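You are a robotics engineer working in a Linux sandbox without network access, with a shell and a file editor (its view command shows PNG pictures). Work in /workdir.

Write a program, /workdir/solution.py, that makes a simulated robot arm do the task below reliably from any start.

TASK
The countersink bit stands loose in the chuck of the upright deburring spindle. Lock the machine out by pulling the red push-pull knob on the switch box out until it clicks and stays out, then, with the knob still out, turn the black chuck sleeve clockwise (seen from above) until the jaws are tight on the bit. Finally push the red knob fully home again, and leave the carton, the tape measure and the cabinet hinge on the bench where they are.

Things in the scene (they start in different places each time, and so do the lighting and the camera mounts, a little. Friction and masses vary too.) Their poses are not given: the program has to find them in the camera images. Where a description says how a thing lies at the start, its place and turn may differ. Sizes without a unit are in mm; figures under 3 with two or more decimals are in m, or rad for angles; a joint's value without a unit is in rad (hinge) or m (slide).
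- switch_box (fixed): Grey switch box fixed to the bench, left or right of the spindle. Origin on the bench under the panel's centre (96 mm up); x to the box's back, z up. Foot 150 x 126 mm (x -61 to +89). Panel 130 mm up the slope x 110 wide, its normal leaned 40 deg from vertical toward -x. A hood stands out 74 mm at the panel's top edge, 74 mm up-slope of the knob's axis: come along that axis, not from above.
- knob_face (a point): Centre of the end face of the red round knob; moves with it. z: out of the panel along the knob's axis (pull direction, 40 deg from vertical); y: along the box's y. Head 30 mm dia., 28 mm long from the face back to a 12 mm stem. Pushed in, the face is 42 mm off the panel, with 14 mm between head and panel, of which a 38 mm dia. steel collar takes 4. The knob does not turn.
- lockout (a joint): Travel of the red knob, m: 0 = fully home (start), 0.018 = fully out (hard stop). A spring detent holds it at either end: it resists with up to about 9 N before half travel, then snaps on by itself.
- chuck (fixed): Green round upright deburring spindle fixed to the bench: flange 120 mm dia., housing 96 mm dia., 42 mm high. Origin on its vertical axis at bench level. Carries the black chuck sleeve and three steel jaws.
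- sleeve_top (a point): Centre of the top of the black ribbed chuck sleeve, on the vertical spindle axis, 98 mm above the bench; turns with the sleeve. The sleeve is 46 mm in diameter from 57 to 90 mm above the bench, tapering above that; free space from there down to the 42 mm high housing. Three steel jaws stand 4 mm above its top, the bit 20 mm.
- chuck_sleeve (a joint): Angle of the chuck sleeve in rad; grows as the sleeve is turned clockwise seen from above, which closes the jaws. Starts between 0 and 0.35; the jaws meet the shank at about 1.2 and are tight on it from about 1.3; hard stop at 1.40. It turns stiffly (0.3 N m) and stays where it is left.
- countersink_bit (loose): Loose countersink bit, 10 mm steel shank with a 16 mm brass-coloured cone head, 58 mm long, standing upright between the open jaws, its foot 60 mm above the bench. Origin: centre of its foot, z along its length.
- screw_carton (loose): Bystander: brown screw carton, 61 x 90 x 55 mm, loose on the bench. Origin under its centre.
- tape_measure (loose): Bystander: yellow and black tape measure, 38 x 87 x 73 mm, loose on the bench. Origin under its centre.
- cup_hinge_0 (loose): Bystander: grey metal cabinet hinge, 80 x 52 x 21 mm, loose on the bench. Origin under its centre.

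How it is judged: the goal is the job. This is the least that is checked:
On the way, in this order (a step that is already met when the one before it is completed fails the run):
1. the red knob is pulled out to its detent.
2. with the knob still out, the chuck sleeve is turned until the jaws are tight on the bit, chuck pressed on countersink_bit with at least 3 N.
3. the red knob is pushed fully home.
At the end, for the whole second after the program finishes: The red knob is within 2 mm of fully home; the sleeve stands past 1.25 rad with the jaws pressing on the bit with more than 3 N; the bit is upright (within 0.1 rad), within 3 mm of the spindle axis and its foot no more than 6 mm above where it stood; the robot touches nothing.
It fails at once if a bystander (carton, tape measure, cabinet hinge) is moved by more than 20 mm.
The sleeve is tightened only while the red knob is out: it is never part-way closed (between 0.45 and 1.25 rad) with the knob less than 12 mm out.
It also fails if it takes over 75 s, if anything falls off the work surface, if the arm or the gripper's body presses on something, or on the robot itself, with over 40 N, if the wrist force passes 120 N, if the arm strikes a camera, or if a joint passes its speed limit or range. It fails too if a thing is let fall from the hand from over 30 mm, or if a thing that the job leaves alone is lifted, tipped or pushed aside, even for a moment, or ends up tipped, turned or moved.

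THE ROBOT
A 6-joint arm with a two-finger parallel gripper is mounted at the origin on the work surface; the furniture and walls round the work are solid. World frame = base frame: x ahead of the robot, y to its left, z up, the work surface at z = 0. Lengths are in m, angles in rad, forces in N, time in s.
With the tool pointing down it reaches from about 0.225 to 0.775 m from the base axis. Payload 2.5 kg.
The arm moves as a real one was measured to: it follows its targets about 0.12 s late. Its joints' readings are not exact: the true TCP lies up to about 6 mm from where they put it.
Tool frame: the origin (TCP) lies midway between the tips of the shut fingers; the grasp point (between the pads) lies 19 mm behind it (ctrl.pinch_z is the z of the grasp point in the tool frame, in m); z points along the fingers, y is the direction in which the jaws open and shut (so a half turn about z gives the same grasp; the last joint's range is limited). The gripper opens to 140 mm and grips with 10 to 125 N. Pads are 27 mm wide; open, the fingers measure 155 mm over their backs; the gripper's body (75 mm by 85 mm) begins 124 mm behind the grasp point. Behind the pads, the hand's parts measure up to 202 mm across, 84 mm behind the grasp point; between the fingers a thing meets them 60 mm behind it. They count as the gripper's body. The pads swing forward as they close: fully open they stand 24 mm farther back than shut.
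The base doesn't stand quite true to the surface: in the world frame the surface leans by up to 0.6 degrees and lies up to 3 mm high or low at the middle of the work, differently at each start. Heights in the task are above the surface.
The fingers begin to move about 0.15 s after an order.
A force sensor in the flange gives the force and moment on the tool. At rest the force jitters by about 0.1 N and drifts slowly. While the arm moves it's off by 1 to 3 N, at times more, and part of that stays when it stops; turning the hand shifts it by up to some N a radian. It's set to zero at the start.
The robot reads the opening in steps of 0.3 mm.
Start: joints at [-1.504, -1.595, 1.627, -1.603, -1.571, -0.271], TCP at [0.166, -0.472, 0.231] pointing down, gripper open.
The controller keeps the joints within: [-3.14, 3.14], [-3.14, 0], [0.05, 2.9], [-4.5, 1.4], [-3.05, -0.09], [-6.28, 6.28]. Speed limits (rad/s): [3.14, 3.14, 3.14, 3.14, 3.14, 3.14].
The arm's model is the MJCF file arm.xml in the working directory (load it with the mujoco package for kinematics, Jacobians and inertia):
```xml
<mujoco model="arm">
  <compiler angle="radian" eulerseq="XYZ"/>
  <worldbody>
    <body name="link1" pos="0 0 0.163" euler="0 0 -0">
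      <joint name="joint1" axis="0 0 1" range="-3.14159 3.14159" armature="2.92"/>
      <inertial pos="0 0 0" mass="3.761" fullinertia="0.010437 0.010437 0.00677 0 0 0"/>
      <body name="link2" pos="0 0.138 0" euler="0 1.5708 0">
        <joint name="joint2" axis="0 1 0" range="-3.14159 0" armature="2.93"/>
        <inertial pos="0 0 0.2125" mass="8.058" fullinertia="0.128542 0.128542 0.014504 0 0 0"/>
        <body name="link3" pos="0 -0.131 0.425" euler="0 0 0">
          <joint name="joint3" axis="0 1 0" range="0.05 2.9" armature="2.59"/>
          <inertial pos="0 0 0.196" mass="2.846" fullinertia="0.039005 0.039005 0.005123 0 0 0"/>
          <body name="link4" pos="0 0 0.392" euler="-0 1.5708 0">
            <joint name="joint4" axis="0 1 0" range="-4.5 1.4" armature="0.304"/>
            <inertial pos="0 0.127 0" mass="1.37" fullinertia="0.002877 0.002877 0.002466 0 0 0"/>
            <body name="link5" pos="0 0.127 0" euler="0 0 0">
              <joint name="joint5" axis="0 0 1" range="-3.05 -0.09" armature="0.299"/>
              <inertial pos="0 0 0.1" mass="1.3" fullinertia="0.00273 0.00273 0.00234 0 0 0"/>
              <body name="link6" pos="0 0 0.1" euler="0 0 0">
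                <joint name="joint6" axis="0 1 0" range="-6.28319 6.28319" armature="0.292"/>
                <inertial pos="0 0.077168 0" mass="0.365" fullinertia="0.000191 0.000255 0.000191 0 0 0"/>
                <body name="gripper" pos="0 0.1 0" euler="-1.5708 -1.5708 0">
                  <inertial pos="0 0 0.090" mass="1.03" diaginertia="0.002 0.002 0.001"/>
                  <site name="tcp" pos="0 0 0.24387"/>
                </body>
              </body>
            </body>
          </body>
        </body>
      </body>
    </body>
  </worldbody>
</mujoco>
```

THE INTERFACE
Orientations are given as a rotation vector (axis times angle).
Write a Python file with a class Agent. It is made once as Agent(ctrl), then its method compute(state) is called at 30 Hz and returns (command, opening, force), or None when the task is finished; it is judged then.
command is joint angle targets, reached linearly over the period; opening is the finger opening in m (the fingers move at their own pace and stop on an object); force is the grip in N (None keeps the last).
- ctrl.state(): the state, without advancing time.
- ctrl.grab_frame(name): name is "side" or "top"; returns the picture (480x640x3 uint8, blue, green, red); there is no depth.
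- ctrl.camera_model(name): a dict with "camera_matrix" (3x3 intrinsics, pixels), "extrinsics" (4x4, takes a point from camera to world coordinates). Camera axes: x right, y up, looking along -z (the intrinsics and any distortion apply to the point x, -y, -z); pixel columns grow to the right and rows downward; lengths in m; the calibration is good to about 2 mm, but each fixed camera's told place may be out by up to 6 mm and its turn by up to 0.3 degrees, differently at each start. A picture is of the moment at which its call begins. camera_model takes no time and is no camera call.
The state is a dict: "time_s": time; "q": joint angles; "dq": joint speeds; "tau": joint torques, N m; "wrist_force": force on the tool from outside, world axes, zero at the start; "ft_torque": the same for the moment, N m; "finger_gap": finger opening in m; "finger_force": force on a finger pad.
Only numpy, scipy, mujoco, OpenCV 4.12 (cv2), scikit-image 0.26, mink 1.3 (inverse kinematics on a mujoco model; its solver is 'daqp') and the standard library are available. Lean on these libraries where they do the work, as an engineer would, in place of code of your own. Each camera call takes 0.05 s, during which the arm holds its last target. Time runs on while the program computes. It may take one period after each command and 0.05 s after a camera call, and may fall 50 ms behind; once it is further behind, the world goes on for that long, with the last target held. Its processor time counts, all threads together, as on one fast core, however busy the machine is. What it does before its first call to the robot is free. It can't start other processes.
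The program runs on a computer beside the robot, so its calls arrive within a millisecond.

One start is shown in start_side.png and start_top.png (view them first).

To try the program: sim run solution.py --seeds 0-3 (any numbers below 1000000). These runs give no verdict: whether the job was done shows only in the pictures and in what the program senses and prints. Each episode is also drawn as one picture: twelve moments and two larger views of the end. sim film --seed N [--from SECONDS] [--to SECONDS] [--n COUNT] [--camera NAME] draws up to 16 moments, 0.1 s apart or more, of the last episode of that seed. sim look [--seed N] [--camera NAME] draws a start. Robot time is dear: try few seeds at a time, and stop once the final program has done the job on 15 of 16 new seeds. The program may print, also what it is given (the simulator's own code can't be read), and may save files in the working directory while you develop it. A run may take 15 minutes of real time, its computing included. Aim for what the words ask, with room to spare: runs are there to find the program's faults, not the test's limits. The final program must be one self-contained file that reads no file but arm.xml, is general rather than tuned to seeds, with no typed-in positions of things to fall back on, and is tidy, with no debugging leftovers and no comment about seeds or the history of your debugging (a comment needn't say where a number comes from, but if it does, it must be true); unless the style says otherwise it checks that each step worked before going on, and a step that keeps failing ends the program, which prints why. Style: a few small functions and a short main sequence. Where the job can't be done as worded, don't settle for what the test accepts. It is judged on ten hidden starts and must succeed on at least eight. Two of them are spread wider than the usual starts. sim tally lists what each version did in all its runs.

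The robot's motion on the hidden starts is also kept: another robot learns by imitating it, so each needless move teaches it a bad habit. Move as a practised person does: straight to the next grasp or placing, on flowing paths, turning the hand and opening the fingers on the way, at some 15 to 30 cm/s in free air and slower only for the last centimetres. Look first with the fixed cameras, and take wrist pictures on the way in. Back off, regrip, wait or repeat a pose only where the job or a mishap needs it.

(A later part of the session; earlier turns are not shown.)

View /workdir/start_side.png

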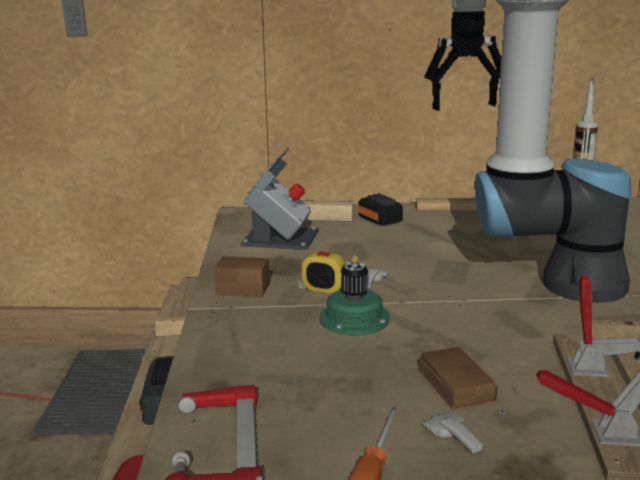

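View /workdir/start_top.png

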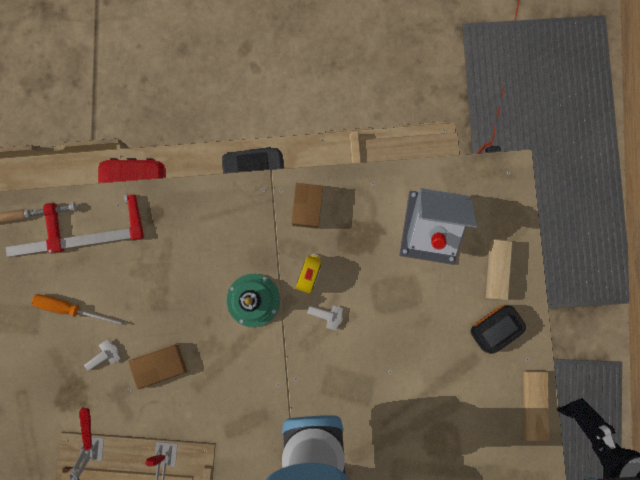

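View /workdir/pics/film_19_0.png

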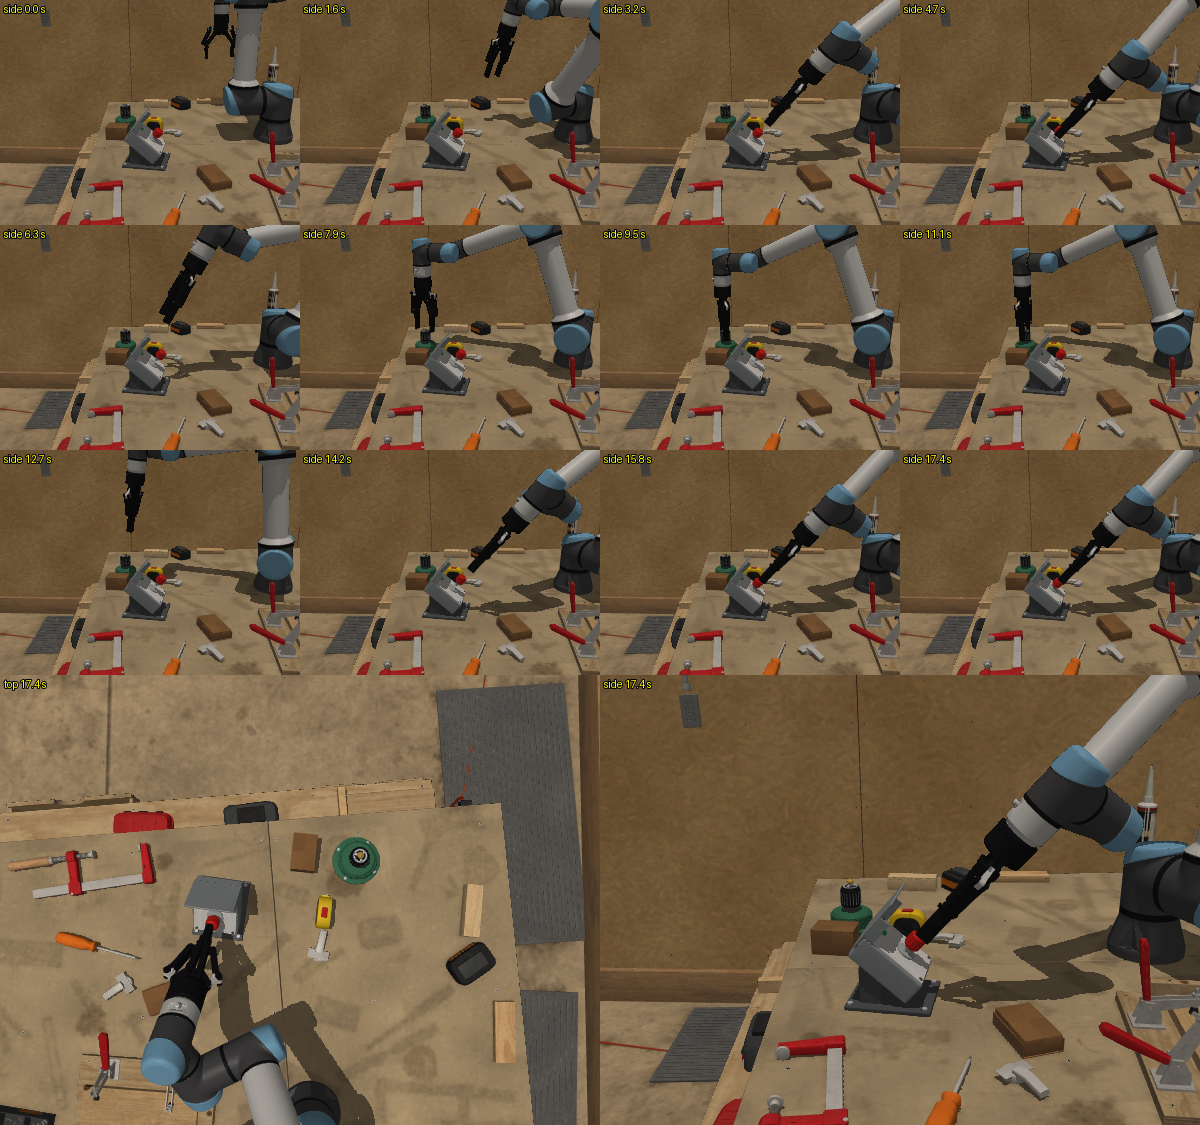

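```bash
cd /workdir; cat > solution.py <<'E'
"""Lock out the deburring spindle, tighten its chuck, and push the lock-out knob home again.

The fixed cameras place the knob and the spindle to within some millimetres. In every contact
the hand gives way to the wrist force, which takes up the rest, and each step is checked by feel.
Units: m, rad, s, N.
"""
from itertools import product

import cv2
import mink
import mujoco
import numpy as np
from scipy.interpolate import BSpline, make_interp_spline
from scipy.optimize import minimize
from scipy.spatial.distance import cdist
from scipy.spatial.transform import Rotation

DT = 1 / 30
UP = np.array([0.0, 0.0, 1.0])
JOINT_RANGE = [(-3.14, 3.14), (-3.14, 0), (0.05, 2.9), (-4.5, 1.4), (-3.05, -0.09), (-6.28, 6.28)]

# Shapes. Panel frame: origin at its centre, x up the slope, z out along the knob's axis.
PANEL_TILT = Rotation.from_euler("y", -40, degrees=True)
PANEL_CENTRE = 0.096 * UP
KNOB_CENTRE = PANEL_CENTRE + PANEL_TILT.apply([-0.010, 0, 0.028])
KNOB_DIAMETER, KNOB_LENGTH, KNOB_TRAVEL = 0.030, 0.028, 0.018
SLEEVE_DIAMETER = 0.046
FLANGE_RADIUS, FLANGE_HEIGHT = 0.060, 0.008
HOUSING_RADIUS, HOUSING_HEIGHT = 0.048, 0.042
TIP_TO_WRIST = 0.344
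# Points on the hood (panel axes, from the knob's face) and on the half-open fingers (tool frame).
HOOD = np.array(list(product([0.074], np.linspace(-0.056, 0.056, 9), np.linspace(-0.042, 0.032, 6))))
HAND = np.array([(x, y * half_width, -0.02 * row)
                 for row, half_width in enumerate((0.05, 0.05, 0.055, 0.06, 0.08, 0.1, 0.08))
                 for x in (-0.015, 0.015) for y in (-1, -0.5, 0, 0.5, 1)])

# Grasps.
FINGER_ROOM = 0.040          # opening beyond a thing's diameter
KNOB_GRASP_DEPTH = 0.024     # fingertips past the knob's face
SLEEVE_GRASP_HEIGHT = 0.061  # fingertips above the bench
SLEEVE_LEAD = 1.1            # the hand arrives wound back by this, so that the turn unwinds it
PUSH_STANDOFF = 0.015        # fingertips short of the knob's face when they start to feel for it
LIGHT_GRIP, KNOB_GRIP, SLEEVE_GRIP = 12.0, 35.0, 60.0
RETRY_SHIFTS = (0.0, 0.008, -0.008)  # across the pads, the one way in which a grasp does not centre itself

# Free motion.
SPEED, ACCELERATION, ARRIVAL_SPEED = 0.28, 0.7, 0.02
TURN_RADIUS = 0.15           # length of path that one radian of turning counts for
BASE_BERTH = 0.42            # long moves bend out toward this distance from the base's axis
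WRIST_BERTH = 0.18           # the wrist's least distance from the base's axis
HOOD_CLEARANCE = 0.035

# Contact.
GIVE = 0.0006                # speed of giving way per N on the wrist
CLOSING_SPEED = 0.07
KNOB_SPEED, CREEP_SPEED = 0.025, 0.004
TOUCH_FORCE = 3.5
JAM_FORCE = 22.0             # far more than the knob's detent or the sensor's error
TURN_SPEED, TIGHTENING_SPEED = 0.9, 0.4
TIGHT_TORQUE = 0.75          # the loose sleeve takes 0.3 N m
LEAST_TURN, MOST_TURN = 0.92, 1.6  # from any start angle, the sleeve is tight between these


class StepFailed(Exception):
    """A step did not work; the message says why."""


def yawed(angle):
    return Rotation.from_rotvec(angle * UP)


# ---------------------------------------------------------------- seeing

class View:
    """One picture from a fixed camera, as colour masks, with the camera's geometry."""

    def __init__(self, ctrl, name):
        model = ctrl.camera_model(name)
        pose = np.asarray(model["extrinsics"])
        self.origin = pose[:3, 3]
        self.focal_length = model["camera_matrix"][0][0]
        self.to_pixels = model["camera_matrix"] @ np.diag([1, -1, -1]) @ pose[:3, :3].T
        image = ctrl.grab_frame(name).astype(np.float32) + 1
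        blue, green, red = cv2.split(image / image.sum(axis=2, keepdims=True))
        self.red = (red - green > 0.22) & (green - blue < 0.08)
        self.green = (green - red > 0.06) & (green - blue > 0.02)
        self.warmth = red - blue

    def project(self, points):
        pixels = (points - self.origin) @ self.to_pixels.T
        return pixels[..., :2] / pixels[..., 2:]

    def ray(self, pixel):
        direction = np.linalg.solve(self.to_pixels, [*pixel, 1])
        return direction / np.linalg.norm(direction)

    def at_height(self, pixel, height):
        direction = self.ray(pixel)
        return self.origin + direction * (height - self.origin[2]) / direction[2]

    def match(self, likeness, parts, pose, zoom=4):
        """Sum of the likeness image over the silhouette of convex parts standing at pose (x, y, yaw)."""
        outlines = [self.project(yawed(pose[2]).apply(part) + [*pose[:2], 0]) for part in parts]
        corners = np.vstack(outlines)
        low = np.maximum(corners.min(axis=0).astype(int), 0)
        high = np.maximum(corners.max(axis=0).astype(int) + 2, 0)
        patch = likeness[low[1]:high[1], low[0]:high[0]]
        if patch.size == 0:
            return 0.0
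        mask = np.zeros(np.multiply(patch.shape, zoom), np.uint8)
        for outline in outlines:
            fine = np.int32(((outline - low + 0.5) * zoom - 0.5) * 16)
            cv2.fillConvexPoly(mask, cv2.convexHull(fine), 255, shift=4)
        return np.sum(cv2.resize(mask, patch.shape[::-1], interpolation=cv2.INTER_AREA) * patch) / 255

    def fit(self, name, likeness, parts, guesses):
        """The pose at which the parts best cover what looks like them (likeness +1, elsewhere -1)."""
        if not guesses:
            raise StepFailed(f"the {name} is not to be seen")
        start = np.array(max(guesses, key=lambda pose: self.match(likeness, parts, pose, zoom=1)))
        simplex = np.vstack([start, start + np.diag([0.005, 0.005, 0.1])])
        best = minimize(lambda pose: -self.match(likeness, parts, pose), start, method="Nelder-Mead",
                        options={"initial_simplex": simplex, "xatol": 1e-3, "fatol": 1, "maxfev": 90})
        if -best.fun < 0.6 * self.match(np.ones_like(likeness), parts, best.x):
            raise StepFailed(f"nothing in the picture has the shape of the {name}")
        return best.x


def block(*ranges):
    return np.array(list(product(*ranges)))


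def drum(radius, height):
    angles = np.linspace(0, 2 * np.pi, 32, endpoint=False)
    return np.array([(radius * np.cos(a), radius * np.sin(a), z) for a in angles for z in (0, height)])


def blobs(mask, least, most):
    """Centres of the mask's patches with an area (pixels) between least and most."""
    _, _, stats, centres = cv2.connectedComponentsWithStats(mask.astype(np.uint8))
    return [c for c, area in zip(centres[1:], stats[1:, cv2.CC_STAT_AREA]) if least < area < most]


def find_knob(top):
    """The knob head's centre and the box's yaw: the red spot round which the grey box's silhouette fits."""
    foot = block((-0.061, 0.089), (-0.063, 0.063), (0, 0.006))
    case = PANEL_CENTRE + PANEL_TILT.apply(block((-0.065, 0.065), (-0.055, 0.055), (-0.045, 0)))
    hood = PANEL_CENTRE + PANEL_TILT.apply(block((0.064, 0.067), (-0.056, 0.056), (0, 0.074)))
    grey = np.clip(1.8 - 3.3 * top.warmth / np.median(top.warmth[::4, ::4]), -1, 1)
    grey[top.red] = 1
    spots = [top.at_height(pixel, KNOB_CENTRE[2]) for pixel in blobs(top.red, 80, 400)]
    guesses = [(*(spot - yawed(yaw).apply(KNOB_CENTRE))[:2], yaw)
               for spot in spots for yaw in np.arange(-1.6, 1.7, 0.2)]
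    x, y, yaw = top.fit("switch box", grey, [foot, case, hood], guesses)
    centre = yawed(yaw).apply(KNOB_CENTRE) + [x, y, 0]
    return min(spots, key=lambda spot: np.linalg.norm(spot - centre)), yaw


def find_spindle(top):
    """The point on the bench under the green spindle's axis."""
    green = np.full(top.green.shape, -1, np.float32)
    for contour in cv2.findContours(np.uint8(top.green), cv2.RETR_EXTERNAL, cv2.CHAIN_APPROX_SIMPLE)[0]:
        cv2.fillConvexPoly(green, cv2.convexHull(contour), 1)
    guesses = [(*top.at_height(pixel, FLANGE_HEIGHT)[:2], 0) for pixel in blobs(top.green, 600, 4000)]
    parts = [drum(FLANGE_RADIUS, FLANGE_HEIGHT), drum(HOUSING_RADIUS, HOUSING_HEIGHT)]
    x, y, _ = top.fit("spindle", green, parts, guesses)
    return np.array([x, y, 0])


def top_view_error(top, side, knob):
    """How far the knob lies from where the top view put it, by least squares on both rays and its height."""
    disc = np.pi / 4 * (KNOB_DIAMETER * side.focal_length / np.linalg.norm(knob - side.origin)) ** 2
    pixels = [p for p in blobs(side.red, 0.8 * disc, 2 * disc) if np.linalg.norm(p - side.project(knob)) < 20]
    if not pixels:
        return np.zeros(3)
    rows, misses = [1.5 * UP[None]], [[0.0]]
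    for view, pixel in ((top, top.project(knob)), (side, pixels[0])):
        across = np.eye(3) - np.outer(view.ray(pixel), view.ray(pixel))
        rows.append(across)
        misses.append(across @ (view.origin - knob))
    return np.linalg.lstsq(np.vstack(rows), np.concatenate(misses), rcond=None)[0]


def survey(ctrl):
    """The centre of the knob's face, the panel's attitude and the foot of the spindle's axis."""
    top, side = View(ctrl, "top"), View(ctrl, "side")
    knob, yaw = find_knob(top)
    panel = yawed(yaw) * PANEL_TILT
    error = top_view_error(top, side, knob)
    return knob + error + panel.apply(KNOB_LENGTH / 2 * UP), panel, find_spindle(top) + error * [1, 1, 0]


# ---------------------------------------------------------------- planning

def knob_attitude(face, panel, pos, rot):
    """The hand along the knob's axis, stood up a little where that would cramp the wrist against the base.

    Of the two equal grasps it takes the one that needs less turning of the wrist from (pos, rot).
    """
    for degrees in range(0, 21, 4):
        frame = (panel * Rotation.from_euler("y", degrees, degrees=True)).as_matrix()
        if np.linalg.norm((face + (0.06 + TIP_TO_WRIST) * frame[:, 2])[:2]) > WRIST_BERTH:
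            break
    swung = yawed(np.arctan2(face[1], face[0]) - np.arctan2(pos[1], pos[0])).as_matrix() @ rot
    return max((frame * [-1, 1, -1], frame * [1, -1, -1]), key=lambda hand: np.trace(hand.T @ swung))


def sleeve_attitude(knob_hand):
    """The hand pointing down, wound back anticlockwise from its attitude at the knob."""
    jaws = yawed(SLEEVE_LEAD).apply(knob_hand[:, 1])
    return np.column_stack([np.cross(jaws, -UP), jaws, -UP])


def attitude(point, goal_rot):
    """A path point is a position and the hand's turn from its goal (rotation vector times TURN_RADIUS)."""
    return Rotation.from_rotvec(point[..., 3:] / TURN_RADIUS).as_matrix() @ goal_rot


def route(start, goal, back_out, run_in, hood):
    """Path points on a spline between two poses: out along the fingers, over, and in along them again.

    The middle keeps away from the robot's base and rises only as far as the hood demands.
    """
    (pos0, rot0), (pos1, rot1) = start, goal
    leave = pos0 - np.outer([0, 0.5, 1], back_out * rot0[:, 2])
    enter = pos1 - np.outer([1, 0.5, 0], run_in * rot1[:, 2])
    middle = (leave[-1] + enter[0]) / 2
    if np.linalg.norm(leave[-1] - enter[0]) > 0.2:
        middle[:2] *= max(1.0, BASE_BERTH / np.linalg.norm(middle[:2]))
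    turn = Rotation.from_matrix(rot0 @ rot1.T).as_rotvec() * TURN_RADIUS
    points = np.c_[np.vstack([leave, middle, enter]), np.outer([1, 1, 0.9, 0.5, 0.1, 0, 0], turn)]
    if not back_out:
        points = np.delete(points, [1, 2], axis=0)
    knots = np.r_[0, 0, 0, np.linspace(0, 1, len(points) - 2), 1, 1, 1]
    for _ in range(12):
        path = BSpline(knots, points, 3)(np.linspace(0, 1, 200))
        swept = HAND @ attitude(path[::4], rot1).transpose(0, 2, 1) + path[::4, None, :3]
        if cdist(swept.reshape(-1, 3), hood).min() > HOOD_CLEARANCE:
            return path
        points[2 if back_out else 1:-2, 2] += 0.015
    raise StepFailed("there is no way round the hood")


def timed(path):
    """The path's points once a control period: easing off, slower in bends and slow on arrival."""
    steps = np.linalg.norm(np.diff(path, axis=0), axis=1) + 1e-9
    length = np.r_[0, np.cumsum(steps)]
    bend = np.linalg.norm(np.gradient(np.gradient(path, length, axis=0), length, axis=0), axis=1)
    limit = np.minimum(np.sqrt(2 * ACCELERATION / (bend + 1e-6)), SPEED)
    limit = np.minimum(limit, ARRIVAL_SPEED + 4 * (length[-1] - length))
    limit[0] = 0.01
    speed = np.sqrt(np.min(limit ** 2 + 2 * ACCELERATION * np.abs(length[:, None] - length), axis=1))
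    times = np.r_[0, np.cumsum(2 * steps / (speed[1:] + speed[:-1]))]
    return make_interp_spline(times, path)(np.linspace(0, times[-1], int(times[-1] / DT) + 2)[1:])


# ---------------------------------------------------------------- moving

class Arm:
    """The arm's orders and senses. Its moves are generators that yield once a control period."""

    def __init__(self):
        model = mujoco.MjModel.from_xml_path("arm.xml")
        model.jnt_range[:] = JOINT_RANGE
        self.config = mink.Configuration(model)
        self.task = mink.FrameTask("tcp", "site", position_cost=1.0, orientation_cost=0.3, lm_damping=1.0)
        self.limits = [mink.ConfigurationLimit(model)]
        self.state = self.q = self.pos = self.rot = self.opening = self.hood = None
        self.grip = LIGHT_GRIP
        self.zero = np.zeros(6)
        self.way_out = 0.0  # how far the next move first backs out along the fingers

    def sense(self, state):
        self.state = state
        if self.q is None:
            self.q, self.opening = np.array(state["q"]), state["finger_gap"]
            self.pos, self.rot = self.fk(self.q)

    def wrench(self):
        """Force and moment on the tool since the last tare."""
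        return np.r_[self.state["wrist_force"], self.state["ft_torque"]] - self.zero

    def tare(self):
        self.zero = self.zero + self.wrench()

    def fk(self, q):
        self.config.update(q)
        site = self.config.data.site("tcp")
        return site.xpos.copy(), site.xmat.reshape(3, 3).copy()

    def measured_pose(self):
        """Where the hand is now; it lags behind the ordered pose (pos, rot)."""
        return self.fk(np.array(self.state["q"]))

    def order(self, pos, rot):
        self.task.set_target(mink.SE3.from_rotation_and_translation(mink.SO3.from_matrix(rot), pos))
        self.config.update(self.q)
        for _ in range(30):
            step = mink.solve_ik(self.config, [self.task], 1.0, "daqp", damping=1e-6, limits=self.limits)
            self.config.integrate_inplace(step, 1.0)
            if np.linalg.norm(self.task.compute_error(self.config)) < 2e-5:
                self.q, self.pos, self.rot = self.config.q, pos, rot
                return
        raise StepFailed(f"the arm cannot reach {pos.round(3)}")

    def travel(self, pos, rot, opening, run_in):
        """One flowing move to a pose; the fingers are set on the way, once they are clear."""
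        start = self.pos
        for point in timed(route((self.pos, self.rot), (pos, rot), self.way_out, run_in, self.hood)):
            if np.linalg.norm(point[:3] - start) > 0.6 * self.way_out:
                self.opening = opening
            self.order(point[:3], attitude(point, rot))
            yield
            if np.linalg.norm(self.wrench()[:3]) > JAM_FORCE:
                raise StepFailed("the hand bumped into something")
        self.way_out = run_in

    def withdraw(self, distance):
        """Straight back along the fingers."""
        for pos in timed(np.linspace(self.pos, self.pos - distance * self.rot[:, 2], 50)):
            self.order(pos, self.rot)
            yield
        self.way_out = 0.0

    def comply(self, direction=np.zeros(3), speed=0.0, spin=0.0):
        """One period's motion along a direction and about the vertical, giving way in the other directions."""
        force = self.wrench()[:3]
        velocity = speed * direction + GIVE * (force - (force @ direction) * direction)
        self.order(self.pos + velocity * DT, yawed(spin * DT).as_matrix() @ self.rot)
        yield

    def check_hold(self, name, diameter):
        if abs(self.state["finger_gap"] - diameter) > 0.005:
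            raise StepFailed(f"the fingers are {self.state['finger_gap']:.3f} m apart, so not on the {name}")

    def grasp(self, name, diameter, grip):
        """Close lightly, letting the fixed thing centre the hand, then grip."""
        self.grip = LIGHT_GRIP
        for tick in range(90):
            if tick < 6:  # the arm settles while the fingers start to close
                self.tare()
            centred = abs(self.wrench()[:3] @ self.rot[:, 1]) < 2 * TOUCH_FORCE
            gap = self.state["finger_gap"]
            holding = gap < diameter + 0.001 and self.state["finger_force"] > LIGHT_GRIP / 2
            if (centred and holding) or gap < diameter - 0.006:
                break
            if centred:
                self.opening = max(self.opening - CLOSING_SPEED * DT, 0.0)
            yield from self.comply()
        self.check_hold(name, diameter)
        self.opening, self.grip = 0.0, grip

    def release(self, diameter):
        """Open until the fingers are clear of the thing."""
        self.opening = diameter + FINGER_ROOM
        for _ in range(45):
            yield
            if self.state["finger_gap"] > diameter + FINGER_ROOM / 4:
                return
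        raise StepFailed("the fingers do not open")


# ---------------------------------------------------------------- the job

def stroke_knob(arm, direction):
    """Drive the knob through its detent and creep on until its end stop is felt, a full travel away."""
    start = arm.measured_pose()[0]
    while True:
        left = KNOB_TRAVEL - 0.001 - (arm.pos - start) @ direction
        yield from arm.comply(direction, np.clip(10 * left, CREEP_SPEED, KNOB_SPEED))
        moved = (arm.measured_pose()[0] - start) @ direction
        resistance = -arm.wrench()[:3] @ direction
        if moved > KNOB_TRAVEL - 0.004 and resistance > 1.5 * TOUCH_FORCE:
            arm.order(arm.measured_pose()[0] - 0.0005 * direction, arm.rot)
            return
        if resistance > JAM_FORCE:
            raise StepFailed(f"the knob jammed after {moved:.3f} m")
        if moved > KNOB_TRAVEL + 0.006:
            raise StepFailed("the knob's end stop was not felt")


def pull_knob(arm, face, hand, out):
    """Pull the knob out; returns how far, across its axis, the hand found it from `face`."""
    yield from arm.travel(face - KNOB_GRASP_DEPTH * out, hand, KNOB_DIAMETER + FINGER_ROOM, run_in=0.115)
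    yield from arm.grasp("knob", KNOB_DIAMETER, KNOB_GRIP)
    yield from stroke_knob(arm, out)
    arm.check_hold("knob", KNOB_DIAMETER)
    yield from arm.release(KNOB_DIAMETER)
    return arm.pos - ((arm.pos - face) @ out) * out


def tighten_sleeve(arm, spindle, hand, turns):
    """Turn the sleeve clockwise until it is tight; `turns` keeps the angle turned in each try."""
    yield from arm.travel(spindle + SLEEVE_GRASP_HEIGHT * UP, hand, SLEEVE_DIAMETER + FINGER_ROOM, run_in=0.15)
    yield from arm.grasp("sleeve", SLEEVE_DIAMETER, SLEEVE_GRIP)
    turns.append(0.0)
    spin = 0.0
    while arm.wrench()[5] < TIGHT_TORQUE:
        if turns[-1] > MOST_TURN:
            raise StepFailed("the sleeve did not come tight")
        spin = min(spin + 4 * DT, np.clip(3 * (1.15 - sum(turns)), TIGHTENING_SPEED, TURN_SPEED))
        turns[-1] += spin * DT
        yield from arm.comply(spin=-spin)
    arm.order(arm.pos, arm.measured_pose()[1])
    arm.check_hold("sleeve", SLEEVE_DIAMETER)
    if sum(turns) < LEAST_TURN:
        raise StepFailed(f"the sleeve jammed after {sum(turns):.2f} rad")
    yield from arm.release(SLEEVE_DIAMETER)


def push_knob(arm, face, hand, out):
    """Feel for the knob's face with the shut fingers and push it home."""
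    arm.grip = LIGHT_GRIP
    yield from arm.travel(face + (KNOB_TRAVEL + PUSH_STANDOFF) * out, hand, 0.0, run_in=0.07)
    arm.tare()
    while arm.wrench()[:3] @ out < TOUCH_FORCE:
        if (arm.pos - face) @ out < 0:
            raise StepFailed("the fingers did not meet the pulled-out knob")
        yield from arm.comply(-out, KNOB_SPEED)
    yield from stroke_knob(arm, -out)


def attempt(arm, step, target, hand, *args):
    """Run a step; after a failure let go, back off and try again a little to one side."""
    for shift in RETRY_SHIFTS:
        try:
            return (yield from step(arm, target + shift * hand[:, 0], hand, *args))
        except StepFailed as reason:
            print(f"{step.__name__}: {reason}")
            arm.order(*arm.measured_pose())
            yield from arm.release(min(arm.state["finger_gap"], SLEEVE_DIAMETER))
            yield from arm.withdraw(0.07)
    raise StepFailed(f"{step.__name__} failed {len(RETRY_SHIFTS)} times")


def job(ctrl, arm):
    seen, panel, spindle = survey(ctrl)
    arm.hood = seen + panel.apply(HOOD)
    out = panel.apply(UP)
    hand = knob_attitude(seen, panel, arm.pos, arm.rot)

    face = yield from attempt(arm, pull_knob, seen, hand, out)
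    spindle = spindle + (face - seen) * [1, 1, 0]
    yield from attempt(arm, tighten_sleeve, spindle, sleeve_attitude(hand), [])
    yield from attempt(arm, push_knob, face, hand, out)
    yield from arm.withdraw(0.04)
    print("Done: knob pulled out, sleeve tightened, knob pushed home.")


class Agent:
    def __init__(self, ctrl):
        self.arm = Arm()
        self.job = job(ctrl, self.arm)

    def compute(self, state):
        self.arm.sense(state)
        try:
            next(self.job)
        except StopIteration:
            return None
        except StepFailed as reason:
            print(f"Stopped: {reason}")
            return None
        return self.arm.q, self.arm.opening, self.arm.grip
E
sed -i 's/"""Pull the knob out; returns how far, across its axis, the hand found it from `face`."""/"""Pull the knob out; returns `face`, moved across the axis to where the hand found it."""/' solution.py
python3 - <<'E'
g=open('geo.py').read()
g=g[:g.index('def test(')]+'''
def test(face,yaw,sp):
    a=S.Arm();a.sense({'q':q0,'finger_gap':.14,'wrist_force':np.zeros(3),'ft_torque':np.zeros(3)});pn=S.yawed(yaw)*S.PANEL_TILT;a.hood=face+pn.apply(S.HOOD)
    d.mocap_pos[0]=face-S.yawed(yaw).apply(S.KNOB_CENTRE+.014*S.PANEL_TILT.apply(S.UP));d.mocap_quat[0]=[np.cos(yaw/2),0,0,np.sin(yaw/2)];d.mocap_pos[1]=sp
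    kh=S.knob_attitude(face,pn,a.pos,a.rot);sh=S.sleeve_attitude(kh);out=pn.apply(S.UP)
    r=np.full(4,9.);dq=0
    def leg(g):
        nonlocal r,dq
        q=a.q
        for i,_ in enumerate(g):
            dq=max(dq,abs(a.q-q).max()*30);q=a.q
            if i%2: continue
            d.qpos[:]=a.q;mujoco.mj_kinematics(m,d)
            r=np.minimum(r,[dist(['gb','gk','f1','f2','w2b'],['hood']),dist(['gb','gk','w1','w2','w2b'],['ua','ua0','sh']),dist(['gb','gk'],['fa']),dist(['f1','f2'],['sleeve','bit'])])
    e=''
    try:
        leg(a.travel(face-.024*out,kh,0,.115));a.order(a.pos+.018*out,kh)
        leg(a.travel(sp+.061*S.UP,sh,0,.15))
        for i in range(13): a.order(a.pos,S.yawed(-.1).as_matrix()@a.rot)
        leg(a.travel(face+.033*out,kh,0,.07));a.order(face,kh);leg(a.withdraw(.04))
    except S.StepFailed as x: e=str(x)
    lean=np.degrees(np.arccos(min(1,-kh[:,2]@out)))
    if e or dq>2.2 or r[0]<.028 or r[1]<.05 or r[2]<.03 or r[3]<.012: print(face[:2].round(2),round(yaw,2),sp[:2].round(2),'lean',round(lean),'dq%.1f'%dq,(r*1e3).astype(int),e)
rg=np.random.default_rng(0);n=0
while n<250:
    s=rg.choice([-1,1]);b=np.array([rg.uniform(.41,.66),s*rg.uniform(.03,.34),0]);yaw=rg.uniform(-.9,.9);sp=np.array([rg.uniform(.4,.69),-s*rg.uniform(.02,.36),0])
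    if np.linalg.norm(b-sp)<.22 or np.linalg.norm(sp)>.76: continue
    n+=1;test(b+S.yawed(yaw).apply([-.035,0,.122]),yaw,sp)
'''
open('geo.py','w').write(g)
E
python3 geo.py; bash go.sh 1-2;  python3 show.py 1 2
```

```text
[ 0.42 -0.06] 0.14 [0.49 0.25] lean 0 dq2.5 [ 38  83 108  16] 
[ 0.4  -0.16] -0.19 [0.47 0.27] lean 0 dq2.2 [ 57  75 105  16] 
[0.41 0.22] 0.45 [ 0.45 -0.25] lean 0 dq2.2 [ 56  88 109  16] 
seed 1: ran (18.2 s)
  peaks (forces smoothed over 0.04 s; joint_speed as a share of its limit): {'wrist_N': 25.43, 'joint_speed': 0.29}
  printed:
    Done: knob pulled out, sleeve tightened, knob pushed home.
    ID 4635918
seed 2: ran (17.7 s)
  peaks (forces smoothed over 0.04 s; joint_speed as a share of its limit): {'wrist_N': 26.66, 'joint_speed': 0.53}
  printed:
    Done: knob pulled out, sleeve tightened, knob pushed home.
    ID 4356986
seed 1 drawn, picture: /workdir/pics/film_21_1.png
seed 2 drawn, picture: /workdir/pics/film_21_2.png
2 run
0.00 attempt/pull_knob/travel F [   0.0    0.0    0.0] gap 139.9
0.60 attempt/pull_knob/travel F [   0.2    0.8    0.2] gap 70.0
1.10 attempt/pull_knob/travel F [  -0.9    1.9    0.6] gap 70.0
1.60 attempt/pull_knob/travel F [  -1.1    4.4    0.1] gap 70.0
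2.10 attempt/pull_knob/travel F [  -1.2    4.1    1.7] gap 70.0
2.60 attempt/pull_knob/travel F [  -1.9    4.7    1.1] gap 70.0
2.97 pull_knob/grasp/comply cmd [   0.0    0.0    0.0] act [  -0.0   -0.1   -3.0] F [   0.0    0.0    0.0] Tz 0.00 gap 70.0 ff 0 q6 -1.62 -1.62
3.03 pull_knob/grasp/comply cmd [   0.0    0.0    0.0] act [  -0.0   -0.1   -1.2] F [   0.0    0.0    0.0] Tz 0.00 gap 70.0 ff 0 q6 -1.62 -1.62
3.10 pull_knob/grasp/comply cmd [   0.0    0.0    0.0] act [  -0.0   -0.1   -0.4] F [   0.0    0.0    0.0] Tz 0.00 gap 70.0 ff 0 q6 -1.62 -1.62
3.17 pull_knob/grasp/comply cmd [  -0.0    0.0    0.0] act [  -0.0   -0.1   -0.1] F [  -0.2    0.1    0.3] Tz -0.00 gap 66.2 ff 0 q6 -1.62 -1.62
3.23 pull_knob/grasp/comply cmd [   0.0    0.0    0.0] act [  -0.0   -0.0   -0.0] F [   0.0    0.3    0.6] Tz -0.01 gap 61.5 ff 0 q6 -1.62 -1.62
3.30 pull_knob/grasp/comply cmd [  -0.0    0.0    0.0] act [  -0.0   -0.0    0.0] F [  -0.3    0.3   -0.0] Tz -0.01 gap 57.0 ff 0 q6 -1.62 -1.62
3.37 pull_knob/grasp/comply cmd [  -0.0    0.0    0.0] act [  -0.0    0.0    0.0] F [   0.0    0.1    0.2] Tz -0.01 gap 52.2 ff 0 q6 -1.62 -1.62
3.43 pull_knob/grasp/comply cmd [  -0.0    0.4    0.0] act [   0.0    0.6   -0.2] F [  -1.1   14.9    0.5] Tz -2.97 gap 47.7 ff 7 q6 -1.62 -1.62
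3.50 pull_knob/grasp/comply cmd [  -0.1    1.4    0.3] act [   0.0    1.8   -0.7] F [  -2.3   25.8    8.8] Tz -5.27 gap 44.0 ff 13 q6 -1.62 -1.62
3.57 pull_knob/grasp/comply cmd [  -0.2    2.4    0.6] act [  -0.0    2.7   -0.9] F [  -2.3   24.7    8.0] Tz -5.12 gap 42.1 ff 12 q6 -1.62 -1.62
3.63 pull_knob/grasp/comply cmd [  -0.3    3.4    0.8] act [  -0.0    3.6   -0.8] F [  -1.8   24.2    3.4] Tz -5.03 gap 40.5 ff 12 q6 -1.62 -1.62
3.70 pull_knob/grasp/comply cmd [  -0.4    4.3    0.8] act [  -0.1    4.8   -0.8] F [  -2.2   23.3   -1.6] Tz -4.91 gap 38.2 ff 11 q6 -1.62 -1.62
3.77 pull_knob/grasp/comply cmd [  -0.4    5.0    0.6] act [  -0.1    5.6   -0.7] F [  -1.2   14.5   -6.5] Tz -3.23 gap 37.6 ff 7 q6 -1.62 -1.62
3.83 pull_knob/grasp/comply cmd [  -0.4    5.4    0.3] act [  -0.1    6.1   -0.6] F [  -0.4    8.6   -7.4] Tz -1.99 gap 37.6 ff 4 q6 -1.62 -1.62
3.90 pull_knob/grasp/comply cmd [  -0.4    5.6    0.1] act [  -0.2    6.2   -0.5] F [   0.1    6.3   -5.7] Tz -1.47 gap 37.4 ff 3 q6 -1.62 -1.62
3.97 pull_knob/grasp/comply cmd [  -0.4    5.9   -0.1] act [  -0.2    6.3   -0.5] F [   0.6    5.1   -4.0] Tz -1.13 gap 37.4 ff 3 q6 -1.62 -1.62
4.03 pull_knob/grasp/comply cmd [  -0.4    6.0   -0.3] act [  -0.2    6.4   -0.5] F [   0.5    4.0   -3.2] Tz -0.88 gap 37.4 ff 2 q6 -1.62 -1.62
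4.10 pull_knob/grasp/comply cmd [  -0.4    6.7   -0.3] act [  -0.1    7.1   -0.9] F [  -0.9   19.8    1.6] Tz -4.11 gap 33.9 ff 10 q6 -1.62 -1.62
4.17 pull_knob/grasp/comply cmd [  -0.4    7.6    0.0] act [  -0.2    8.2   -1.3] F [  -1.0   24.2    9.0] Tz -5.06 gap 31.3 ff 12 q6 -1.62 -1.62
4.23 pull_knob/grasp/comply cmd [  -0.5    8.6    0.3] act [  -0.1    8.9   -1.2] F [  -0.7   24.2    6.3] Tz -4.98 gap 29.9 ff 12 q6 -1.62 -1.62
4.30 pull_knob/grasp/comply cmd [  -0.5    9.3    0.3] act [  -0.2    9.6   -1.1] F [   0.2   14.0   -3.6] Tz -2.93 gap 29.4 ff 12 q6 -1.62 -1.62
4.37 nob/stroke_knob/comply cmd [  -0.5    9.6   -0.7] act [  -0.2   10.0   -0.9] F [   0.5    4.0  -13.8] Tz -0.76 gap 29.4 ff 13 q6 -1.62 -1.62
4.43 nob/stroke_knob/comply cmd [  -0.4    9.5   -2.4] act [  -0.2   10.2   -1.1] F [   0.2   -1.7  -15.9] Tz 0.49 gap 28.1 ff 34 q6 -1.62 -1.62
4.50 nob/stroke_knob/comply cmd [  -0.4    9.6   -4.1] act [  -0.2   10.1   -1.5] F [   1.2    6.9    7.3] Tz -1.42 gap 27.8 ff 34 q6 -1.63 -1.62
4.57 nob/stroke_knob/comply cmd [  -0.4   10.0   -5.7] act [  -0.2   10.0   -2.4] F [   1.3    8.8    9.4] Tz -1.83 gap 27.8 ff 35 q6 -1.63 -1.62
4.63 nob/stroke_knob/comply cmd [  -0.3   10.3   -7.4] act [  -0.2   10.1   -3.9] F [   1.6    7.2    8.5] Tz -1.41 gap 27.8 ff 35 q6 -1.63 -1.62
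4.70 nob/stroke_knob/comply cmd [  -0.3   10.5   -9.1] act [  -0.2   10.2   -5.4] F [   0.9    4.7    7.3] Tz -0.86 gap 27.8 ff 35 q6 -1.63 -1.63
4.77 nob/stroke_knob/comply cmd [  -0.2   10.6  -10.7] act [  -0.2   10.2   -7.0] F [   1.5    2.0    6.1] Tz -0.36 gap 27.8 ff 35 q6 -1.64 -1.63
4.83 nob/stroke_knob/comply cmd [  -0.1   10.7  -12.4] act [  -0.1   10.3   -8.6] F [   1.4    0.3    4.2] Tz 0.06 gap 27.8 ff 35 q6 -1.64 -1.63
4.90 nob/stroke_knob/comply cmd [  -0.1   10.6  -14.1] act [  -0.1   10.3  -10.2] F [   0.9   -1.1    2.4] Tz 0.35 gap 27.8 ff 35 q6 -1.64 -1.64
4.97 nob/stroke_knob/comply cmd [  -0.1   10.6  -15.7] act [  -0.1   10.4  -11.9] F [   0.1   -1.6    0.7] Tz 0.57 gap 27.8 ff 35 q6 -1.64 -1.64
5.03 nob/stroke_knob/comply cmd [  -0.1   10.5  -16.9] act [  -0.1   10.4  -13.6] F [   0.4   -2.6   -1.1] Tz 0.73 gap 27.8 ff 35 q6 -1.65 -1.64
5.10 nob/stroke_knob/comply cmd [  -0.1   10.4  -17.5] act [  -0.1   10.4  -15.3] F [   0.3   -3.5   -2.0] Tz 0.85 gap 27.8 ff 36 q6 -1.65 -1.64
5.17 nob/stroke_knob/comply cmd [  -0.1   10.2  -17.8] act [  -0.0   10.3  -16.5] F [   0.2   -3.4   -3.6] Tz 0.85 gap 27.8 ff 36 q6 -1.65 -1.64
5.23 nob/stroke_knob/comply cmd [  -0.0   10.1  -18.0] act [  -0.0   10.3  -17.3] F [   0.4   -3.0   -3.8] Tz 0.72 gap 27.8 ff 36 q6 -1.65 -1.65
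5.30 nob/stroke_knob/comply cmd [  -0.0   10.0  -18.3] act [  -0.0   10.3  -17.8] F [  -0.2   -1.8   -4.3] Tz 0.56 gap 27.8 ff 36 q6 -1.65 -1.65
5.37 nob/stroke_knob/comply cmd [  -0.1    9.9  -18.6] act [  -0.0   10.2  -18.2] F [  -0.0   -1.3   -4.6] Tz 0.41 gap 27.8 ff 36 q6 -1.65 -1.65
5.43 nob/stroke_knob/comply cmd [  -0.1    9.9  -18.8] act [  -0.0   10.2  -18.5] F [  -0.3   -0.5   -4.6] Tz 0.31 gap 27.8 ff 36 q6 -1.65 -1.65
5.50 nob/stroke_knob/comply cmd [  -0.1    9.9  -19.1] act [  -0.0   10.2  -18.8] F [  -0.4   -0.2   -4.9] Tz 0.25 gap 27.8 ff 36 q6 -1.65 -1.65
5.57 nob/stroke_knob/comply cmd [  -0.1    9.9  -19.4] act [  -0.0   10.2  -19.1] F [   0.2   -0.3   -4.9] Tz 0.22 gap 27.8 ff 36 q6 -1.65 -1.65
5.63 nob/stroke_knob/comply cmd [  -0.1    9.9  -19.6] act [  -0.0   10.2  -19.4] F [  -0.1   -0.3   -4.9] Tz 0.22 gap 27.8 ff 36 q6 -1.65 -1.65
5.70 nob/stroke_knob/comply cmd [  -0.1    9.9  -19.9] act [  -0.0   10.1  -19.6] F [  -0.2    2.4    1.6] Tz -0.40 gap 27.8 ff 35 q6 -1.65 -1.65
5.77 empt/pull_knob/release cmd [  -0.0   10.1  -19.1] act [  -0.0   10.1  -19.6] F [  -0.1    4.5    6.6] Tz -0.93 gap 27.8 ff 35 q6 -1.65 -1.65
5.83 empt/pull_knob/release cmd [  -0.0   10.1  -19.1] act [  -0.0   10.1  -19.6] F [   0.1    4.2    4.7] Tz -0.80 gap 27.8 ff 35 q6 -1.65 -1.65
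5.90 empt/pull_knob/release cmd [  -0.0   10.1  -19.1] act [   0.0   10.2  -19.5] F [   0.1   -0.4   -3.7] Tz 0.19 gap 27.8 ff 36 q6 -1.65 -1.65
5.97 empt/pull_knob/release cmd [  -0.0   10.1  -19.1] act [  -0.0   10.1  -19.2] F [  -0.4   -0.3    0.4] Tz 0.00 gap 37.9 ff 0 q6 -1.65 -1.65
6.10 attempt/tighten_sleeve/travel F [   0.2    0.3   -0.7] gap 69.2
6.60 attempt/tighten_sleeve/travel F [  -0.5   -1.0   -1.1] gap 72.3
7.10 attempt/tighten_sleeve/travel F [  -0.7    0.9   -0.3] gap 86.1
7.60 attempt/tighten_sleeve/travel F [  -0.7    1.0   -1.6] gap 86.1
8.10 attempt/tighten_sleeve/travel F [  -1.7    2.4   -0.0] gap 86.1
8.60 attempt/tighten_sleeve/travel F [  -1.8    2.8   -3.1] gap 86.1
9.03 en_sleeve/grasp/comply cmd [   0.0    0.0    0.0] act [   0.0   -0.1   -2.1] F [   0.0    0.0    0.0] Tz 0.00 gap 86.1 ff 0 q6 -1.75 -1.75
9.10 en_sleeve/grasp/comply cmd [   0.0    0.0    0.0] act [   0.0   -0.1   -0.7] F [   0.0    0.0    0.0] Tz 0.00 gap 86.1 ff 0 q6 -1.75 -1.75
9.17 en_sleeve/grasp/comply cmd [   0.0    0.0    0.0] act [   0.0   -0.1   -0.2] F [   0.0    0.0    0.0] Tz 0.00 gap 84.5 ff 0 q6 -1.75 -1.75
9.23 en_sleeve/grasp/comply cmd [   0.0    0.0   -0.0] act [   0.0   -0.0   -0.0] F [   0.4    0.3   -0.2] Tz 0.00 gap 79.8 ff 0 q6 -1.75 -1.75
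9.30 en_sleeve/grasp/comply cmd [   0.0    0.0   -0.0] act [   0.0   -0.0   -0.0] F [   0.4    0.3   -0.3] Tz 0.00 gap 75.3 ff 0 q6 -1.75 -1.75
9.37 en_sleeve/grasp/comply cmd [   0.0    0.0   -0.0] act [   0.0    0.0   -0.0] F [   0.2    0.4   -0.3] Tz -0.00 gap 70.5 ff 0 q6 -1.75 -1.75
9.43 en_sleeve/grasp/comply cmd [   0.1    0.1   -0.0] act [   0.0    0.0   -0.0] F [   0.4    0.4   -0.1] Tz -0.00 gap 66.0 ff 0 q6 -1.75 -1.75
9.50 en_sleeve/grasp/comply cmd [   0.1    0.1   -0.0] act [   0.0    0.0   -0.0] F [   0.4    0.3   -0.1] Tz -0.00 gap 61.2 ff 0 q6 -1.75 -1.75
9.57 en_sleeve/grasp/comply cmd [   0.1    0.1   -0.0] act [   0.0    0.1   -0.0] F [   0.1    0.3   -0.3] Tz -0.01 gap 56.4 ff 0 q6 -1.75 -1.75
9.63 en_sleeve/grasp/comply cmd [   0.1    0.1   -0.1] act [   0.1    0.1   -0.0] F [   0.4    0.5   -0.0] Tz 0.00 gap 51.9 ff 0 q6 -1.75 -1.75
9.70 en_sleeve/grasp/comply cmd [   0.1    0.1   -0.1] act [   0.1    0.1   -0.0] F [   0.4    0.2   -0.3] Tz -0.01 gap 47.2 ff 0 q6 -1.75 -1.75
9.77 /tighten_sleeve/comply cmd [   0.1   -0.3   -0.5] act [   0.1   -0.4   -0.1] F [   0.3   -5.8   -6.1] Tz 0.02 gap 45.0 ff 11 q6 -1.74 -1.75
9.83 /tighten_sleeve/comply cmd [   0.1   -0.6   -0.7] act [   0.1   -0.4   -0.4] F [   0.1   -4.7   -5.0] Tz 0.12 gap 43.2 ff 59 q6 -1.72 -1.75
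9.90 /tighten_sleeve/comply cmd [   0.1   -0.6   -0.8] act [   0.0   -0.5   -0.5] F [  -0.3   -0.6    0.8] Tz 0.32 gap 43.2 ff 59 q6 -1.68 -1.74
9.97 /tighten_sleeve/comply cmd [   0.1   -0.6   -0.6] act [   0.0   -0.6   -0.5] F [  -0.6    2.2    4.3] Tz 0.32 gap 43.2 ff 59 q6 -1.63 -1.72
10.03 /tighten_sleeve/comply cmd [   0.1   -0.4   -0.5] act [   0.0   -0.6   -0.5] F [  -0.7    3.4    3.0] Tz 0.32 gap 43.2 ff 59 q6 -1.57 -1.68
10.10 /tighten_sleeve/comply cmd [   0.1   -0.3   -0.4] act [   0.0   -0.5   -0.5] F [  -0.3    2.8    1.0] Tz 0.33 gap 43.2 ff 60 q6 -1.51 -1.63
10.17 /tighten_sleeve/comply cmd [   0.1   -0.2   -0.5] act [  -0.0   -0.4   -0.5] F [   0.2    1.2   -1.7] Tz 0.32 gap 43.2 ff 60 q6 -1.45 -1.57
10.23 /tighten_sleeve/comply cmd [   0.1   -0.2   -0.5] act [  -0.0   -0.4   -0.5] F [  -0.3    0.7   -2.1] Tz 0.33 gap 43.2 ff 60 q6 -1.39 -1.51
10.30 /tighten_sleeve/comply cmd [   0.0   -0.1   -0.6] act [  -0.0   -0.3   -0.5] F [  -0.9    2.0   -0.4] Tz 0.33 gap 43.2 ff 60 q6 -1.33 -1.46
10.37 /tighten_sleeve/comply cmd [   0.0   -0.1   -0.6] act [  -0.0   -0.3   -0.5] F [  -0.5    1.8   -0.0] Tz 0.33 gap 43.2 ff 60 q6 -1.27 -1.40
10.43 /tighten_sleeve/comply cmd [  -0.0    0.0   -0.6] act [  -0.1   -0.2   -0.5] F [  -0.1    1.8   -0.4] Tz 0.33 gap 43.2 ff 60 q6 -1.21 -1.34
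10.50 /tighten_sleeve/comply cmd [  -0.0    0.1   -0.6] act [  -0.1   -0.2   -0.5] F [  -0.4    2.1    0.3] Tz 0.34 gap 43.2 ff 60 q6 -1.15 -1.28
10.57 /tighten_sleeve/comply cmd [  -0.0    0.1   -0.5] act [  -0.1   -0.1   -0.5] F [  -0.3    1.4    0.6] Tz 0.34 gap 43.2 ff 60 q6 -1.09 -1.22
10.63 /tighten_sleeve/comply cmd [  -0.1    0.2   -0.5] act [  -0.1   -0.1   -0.5] F [  -0.7    1.3    0.1] Tz 0.34 gap 43.2 ff 60 q6 -1.03 -1.16
10.70 /tighten_sleeve/comply cmd [  -0.1    0.3   -0.6] act [  -0.2   -0.0   -0.5] F [  -0.8    0.9   -1.1] Tz 0.34 gap 43.2 ff 60 q6 -0.97 -1.10
10.77 /tighten_sleeve/comply cmd [  -0.1    0.3   -0.6] act [  -0.2    0.0   -0.5] F [  -0.4    0.7   -0.3] Tz 0.34 gap 43.2 ff 60 q6 -0.91 -1.04
10.83 /tighten_sleeve/comply cmd [  -0.1    0.3   -0.6] act [  -0.2    0.0   -0.5] F [   0.0    1.1   -0.3] Tz 0.35 gap 43.2 ff 60 q6 -0.85 -0.98
10.90 /tighten_sleeve/comply cmd [  -0.2    0.4   -0.6] act [  -0.3    0.1   -0.5] F [  -0.9    1.7   -0.5] Tz 0.33 gap 43.2 ff 60 q6 -0.80 -0.92
10.97 /tighten_sleeve/comply cmd [  -0.2    0.5   -0.6] act [  -0.3    0.1   -0.5] F [  -0.9    1.8   -0.8] Tz 0.34 gap 43.2 ff 60 q6 -0.76 -0.86
11.03 /tighten_sleeve/comply cmd [  -0.3    0.5   -0.6] act [  -0.3    0.2   -0.5] F [  -1.3    1.3   -0.4] Tz 0.34 gap 43.2 ff 60 q6 -0.73 -0.81
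11.10 /tighten_sleeve/comply cmd [  -0.3    0.6   -0.7] act [  -0.4    0.2   -0.5] F [  -1.2    1.0   -0.1] Tz 0.37 gap 43.2 ff 60 q6 -0.70 -0.77
11.17 /tighten_sleeve/comply cmd [  -0.4    0.6   -0.7] act [  -0.4    0.2   -0.5] F [  -1.6    1.2   -0.4] Tz 0.38 gap 43.2 ff 60 q6 -0.68 -0.74
11.23 /tighten_sleeve/comply cmd [  -0.4    0.6   -0.7] act [  -0.4    0.2   -0.5] F [  -1.1    0.6   -0.5] Tz 0.41 gap 43.2 ff 60 q6 -0.65 -0.71
11.30 /tighten_sleeve/comply cmd [  -0.4    0.7   -0.7] act [  -0.5    0.2   -0.5] F [  -0.8    0.7   -0.1] Tz 0.43 gap 43.2 ff 60 q6 -0.62 -0.68
11.37 /tighten_sleeve/comply cmd [  -0.5    0.7   -0.7] act [  -0.5    0.3   -0.5] F [  -0.8    1.2   -0.7] Tz 0.45 gap 43.2 ff 60 q6 -0.60 -0.66
11.43 /tighten_sleeve/comply cmd [  -0.5    0.7   -0.7] act [  -0.5    0.3   -0.5] F [  -1.2    0.1    0.2] Tz 0.46 gap 43.2 ff 60 q6 -0.57 -0.63
11.50 tighten_sleeve/release cmd [  -0.5    0.7   -0.7] act [  -0.5    0.3   -0.5] F [  -1.8    0.5   -0.3] Tz 2.20 gap 43.2 ff 60 q6 -0.62 -0.60
11.57 tighten_sleeve/release cmd [  -0.5    0.7   -0.7] act [  -0.5    0.3   -0.5] F [  -1.6    0.4    0.1] Tz 2.00 gap 43.2 ff 60 q6 -0.62 -0.60
11.63 tighten_sleeve/release cmd [  -0.5    0.7   -0.7] act [  -0.4    0.2   -0.4] F [   1.5    5.9    9.6] Tz 0.23 gap 45.6 ff 6 q6 -0.62 -0.61
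12.10 attempt/push_knob/travel F [   5.0    1.3   -2.9] gap 86.1
12.60 attempt/push_knob/travel F [   3.5    1.7    1.8] gap 26.2
13.10 attempt/push_knob/travel F [   2.3    0.9    1.0] gap 0.0
13.60 attempt/push_knob/travel F [   2.2   -1.2    1.2] gap 0.0
14.10 attempt/push_knob/travel F [   1.5   -1.5    0.8] gap 0.0
14.50 tempt/push_knob/comply cmd [   0.0    0.0    0.0] act [   0.0   -0.0   -3.9] F [   0.0    0.0    0.0] Tz 0.00 gap 0.0 ff 0 q6 -1.71 -1.71
14.57 tempt/push_knob/comply cmd [   0.0    0.0    1.7] act [  -0.0   -0.0   -2.0] F [   0.1    0.4   -0.6] Tz -0.01 gap 0.0 ff 0 q6 -1.71 -1.71
14.63 tempt/push_knob/comply cmd [   0.0    0.0    3.3] act [  -0.0   -0.0   -0.3] F [   0.5    0.8   -0.6] Tz -0.00 gap 0.0 ff 0 q6 -1.70 -1.71
14.70 tempt/push_knob/comply cmd [   0.1    0.1    5.0] act [   0.0    0.0    1.4] F [   0.7    1.0   -0.5] Tz -0.00 gap 0.0 ff 0 q6 -1.70 -1.71
14.77 tempt/push_knob/comply cmd [   0.1    0.1    6.7] act [   0.0    0.1    3.1] F [   0.3    0.7   -0.6] Tz -0.01 gap 0.0 ff 0 q6 -1.70 -1.70
14.83 tempt/push_knob/comply cmd [   0.1    0.1    8.3] act [   0.1    0.1    4.7] F [   0.6    0.6   -0.7] Tz -0.00 gap 0.0 ff 0 q6 -1.69 -1.70
14.90 tempt/push_knob/comply cmd [   0.1    0.2   10.0] act [   0.1    0.1    6.4] F [   0.3    0.5   -0.7] Tz 0.00 gap 0.0 ff 0 q6 -1.69 -1.70
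14.97 tempt/push_knob/comply cmd [   0.1    0.2   11.7] act [   0.1    0.1    8.1] F [   0.3    0.8   -1.1] Tz -0.00 gap 0.0 ff 0 q6 -1.69 -1.70
15.03 tempt/push_knob/comply cmd [   0.1    0.2   13.3] act [   0.1    0.2    9.7] F [   0.2    1.2   -1.0] Tz -0.00 gap 0.0 ff 0 q6 -1.69 -1.69
15.10 nob/stroke_knob/comply cmd [   0.1    0.2   15.0] act [   0.1    0.3   11.2] F [  -0.3   -1.5   -8.7] Tz 0.62 gap -0.0 ff 4 q6 -1.68 -1.69
15.17 nob/stroke_knob/comply cmd [   0.1    0.1   16.7] act [   0.1    0.3   12.8] F [  -0.2   -1.8   -7.2] Tz 0.57 gap -0.0 ff 3 q6 -1.68 -1.69
15.23 nob/stroke_knob/comply cmd [   0.1    0.1   18.3] act [   0.1    0.3   14.5] F [  -0.2   -1.5   -5.6] Tz 0.41 gap -0.0 ff 3 q6 -1.68 -1.68
15.30 nob/stroke_knob/comply cmd [   0.1    0.0   20.0] act [   0.1    0.2   16.2] F [  -0.3   -0.8   -4.0] Tz 0.23 gap 0.0 ff 2 q6 -1.68 -1.68
15.37 nob/stroke_knob/comply cmd [   0.1    0.1   21.7] act [   0.1    0.2   17.9] F [   0.3    1.3   -2.9] Tz 0.01 gap 0.0 ff 1 q6 -1.67 -1.68
15.43 nob/stroke_knob/comply cmd [   0.1    0.1   23.3] act [   0.1    0.1   19.6] F [   0.6    1.0   -1.4] Tz -0.01 gap 0.0 ff 0 q6 -1.67 -1.68
15.50 nob/stroke_knob/comply cmd [   0.1    0.1   25.0] act [   0.1    0.1   21.4] F [   0.3    1.1   -0.5] Tz -0.00 gap 0.0 ff 0 q6 -1.67 -1.67
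15.57 nob/stroke_knob/comply cmd [   0.1    0.2   26.4] act [   0.1    0.1   23.1] F [   0.0    0.6   -0.5] Tz -0.01 gap 0.0 ff 0 q6 -1.67 -1.67
15.63 nob/stroke_knob/comply cmd [   0.1    0.2   27.0] act [   0.1    0.1   24.7] F [  -0.2    0.8   -0.6] Tz -0.01 gap 0.0 ff 0 q6 -1.66 -1.67
15.70 nob/stroke_knob/comply cmd [   0.1    0.2   27.3] act [   0.1    0.1   26.0] F [  -0.2    0.9   -0.7] Tz 0.00 gap 0.0 ff 0 q6 -1.66 -1.67
15.77 nob/stroke_knob/comply cmd [   0.1    0.2   27.6] act [   0.1    0.1   26.8] F [   0.3    0.3   -0.2] Tz 0.01 gap 0.0 ff 0 q6 -1.66 -1.67
15.83 nob/stroke_knob/comply cmd [   0.1    0.3   27.9] act [   0.1    0.2   27.2] F [   0.2    0.5   -0.7] Tz -0.01 gap 0.0 ff 0 q6 -1.66 -1.66
15.90 nob/stroke_knob/comply cmd [   0.1    0.3   28.1] act [   0.1    0.2   27.5] F [   0.1    0.5   -0.6] Tz 0.01 gap 0.0 ff 0 q6 -1.66 -1.66
15.97 nob/stroke_knob/comply cmd [   0.1    0.3   28.4] act [   0.1    0.3   27.8] F [   0.2    0.3   -0.9] Tz -0.00 gap 0.0 ff 0 q6 -1.66 -1.66
16.03 nob/stroke_knob/comply cmd [   0.1    0.3   28.7] act [   0.1    0.3   28.1] F [  -0.3    0.3   -1.2] Tz 0.00 gap 0.0 ff 0 q6 -1.66 -1.66
16.10 nob/stroke_knob/comply cmd [   0.1    0.3   28.9] act [   0.1    0.3   28.3] F [   0.1    0.0   -4.3] Tz 0.14 gap -0.0 ff 2 q6 -1.66 -1.66
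16.17 withdraw cmd [   0.1    0.4   25.8] act [   0.1    0.4   28.4] F [   0.1   -2.2   -8.9] Tz 0.61 gap -0.0 ff 4 q6 -1.67 -1.66
16.23 withdraw cmd [   0.1    0.4   20.8] act [   0.1    0.3   27.8] F [   0.2    0.4   -0.3] Tz -0.00 gap 0.0 ff 0 q6 -1.67 -1.66
16.30 withdraw cmd [   0.1    0.4   13.2] act [   0.1    0.2   25.5] F [   0.6    0.2    0.5] Tz 0.00 gap 0.0 ff 0 q6 -1.69 -1.67
16.37 withdraw cmd [   0.1    0.4    6.3] act [   0.0    0.2   20.7] F [   0.0    0.7    0.1] Tz -0.00 gap 0.0 ff 0 q6 -1.70 -1.68
16.43 withdraw cmd [   0.1    0.4    1.0] act [   0.1    0.3   14.2] F [   0.6    0.6   -0.3] Tz -0.00 gap 0.0 ff 0 q6 -1.71 -1.69
16.50 withdraw cmd [   0.1    0.4   -3.1] act [   0.1    0.4    7.8] F [   0.0    0.7   -0.7] Tz 0.00 gap 0.0 ff 0 q6 -1.71 -1.70
16.57 withdraw cmd [   0.1    0.4   -6.3] act [   0.1    0.5    2.3] F [  -0.3    0.5   -0.7] Tz -0.01 gap 0.0 ff 0 q6 -1.72 -1.70
16.63 withdraw cmd [   0.1    0.4   -8.7] act [   0.2    0.5   -2.1] F [   0.4    0.6   -0.3] Tz -0.01 gap 0.0 ff 0 q6 -1.72 -1.71
16.70 withdraw cmd [   0.1    0.4  -10.6] act [   0.2    0.5   -5.5] F [   0.2    0.6   -0.7] Tz -0.01 gap 0.0 ff 0 q6 -1.73 -1.72
16.77 withdraw cmd [   0.1    0.4  -12.1] act [   0.1    0.4   -8.1] F [   0.2    0.9   -0.5] Tz -0.00 gap 0.0 ff 0 q6 -1.73 -1.72
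```

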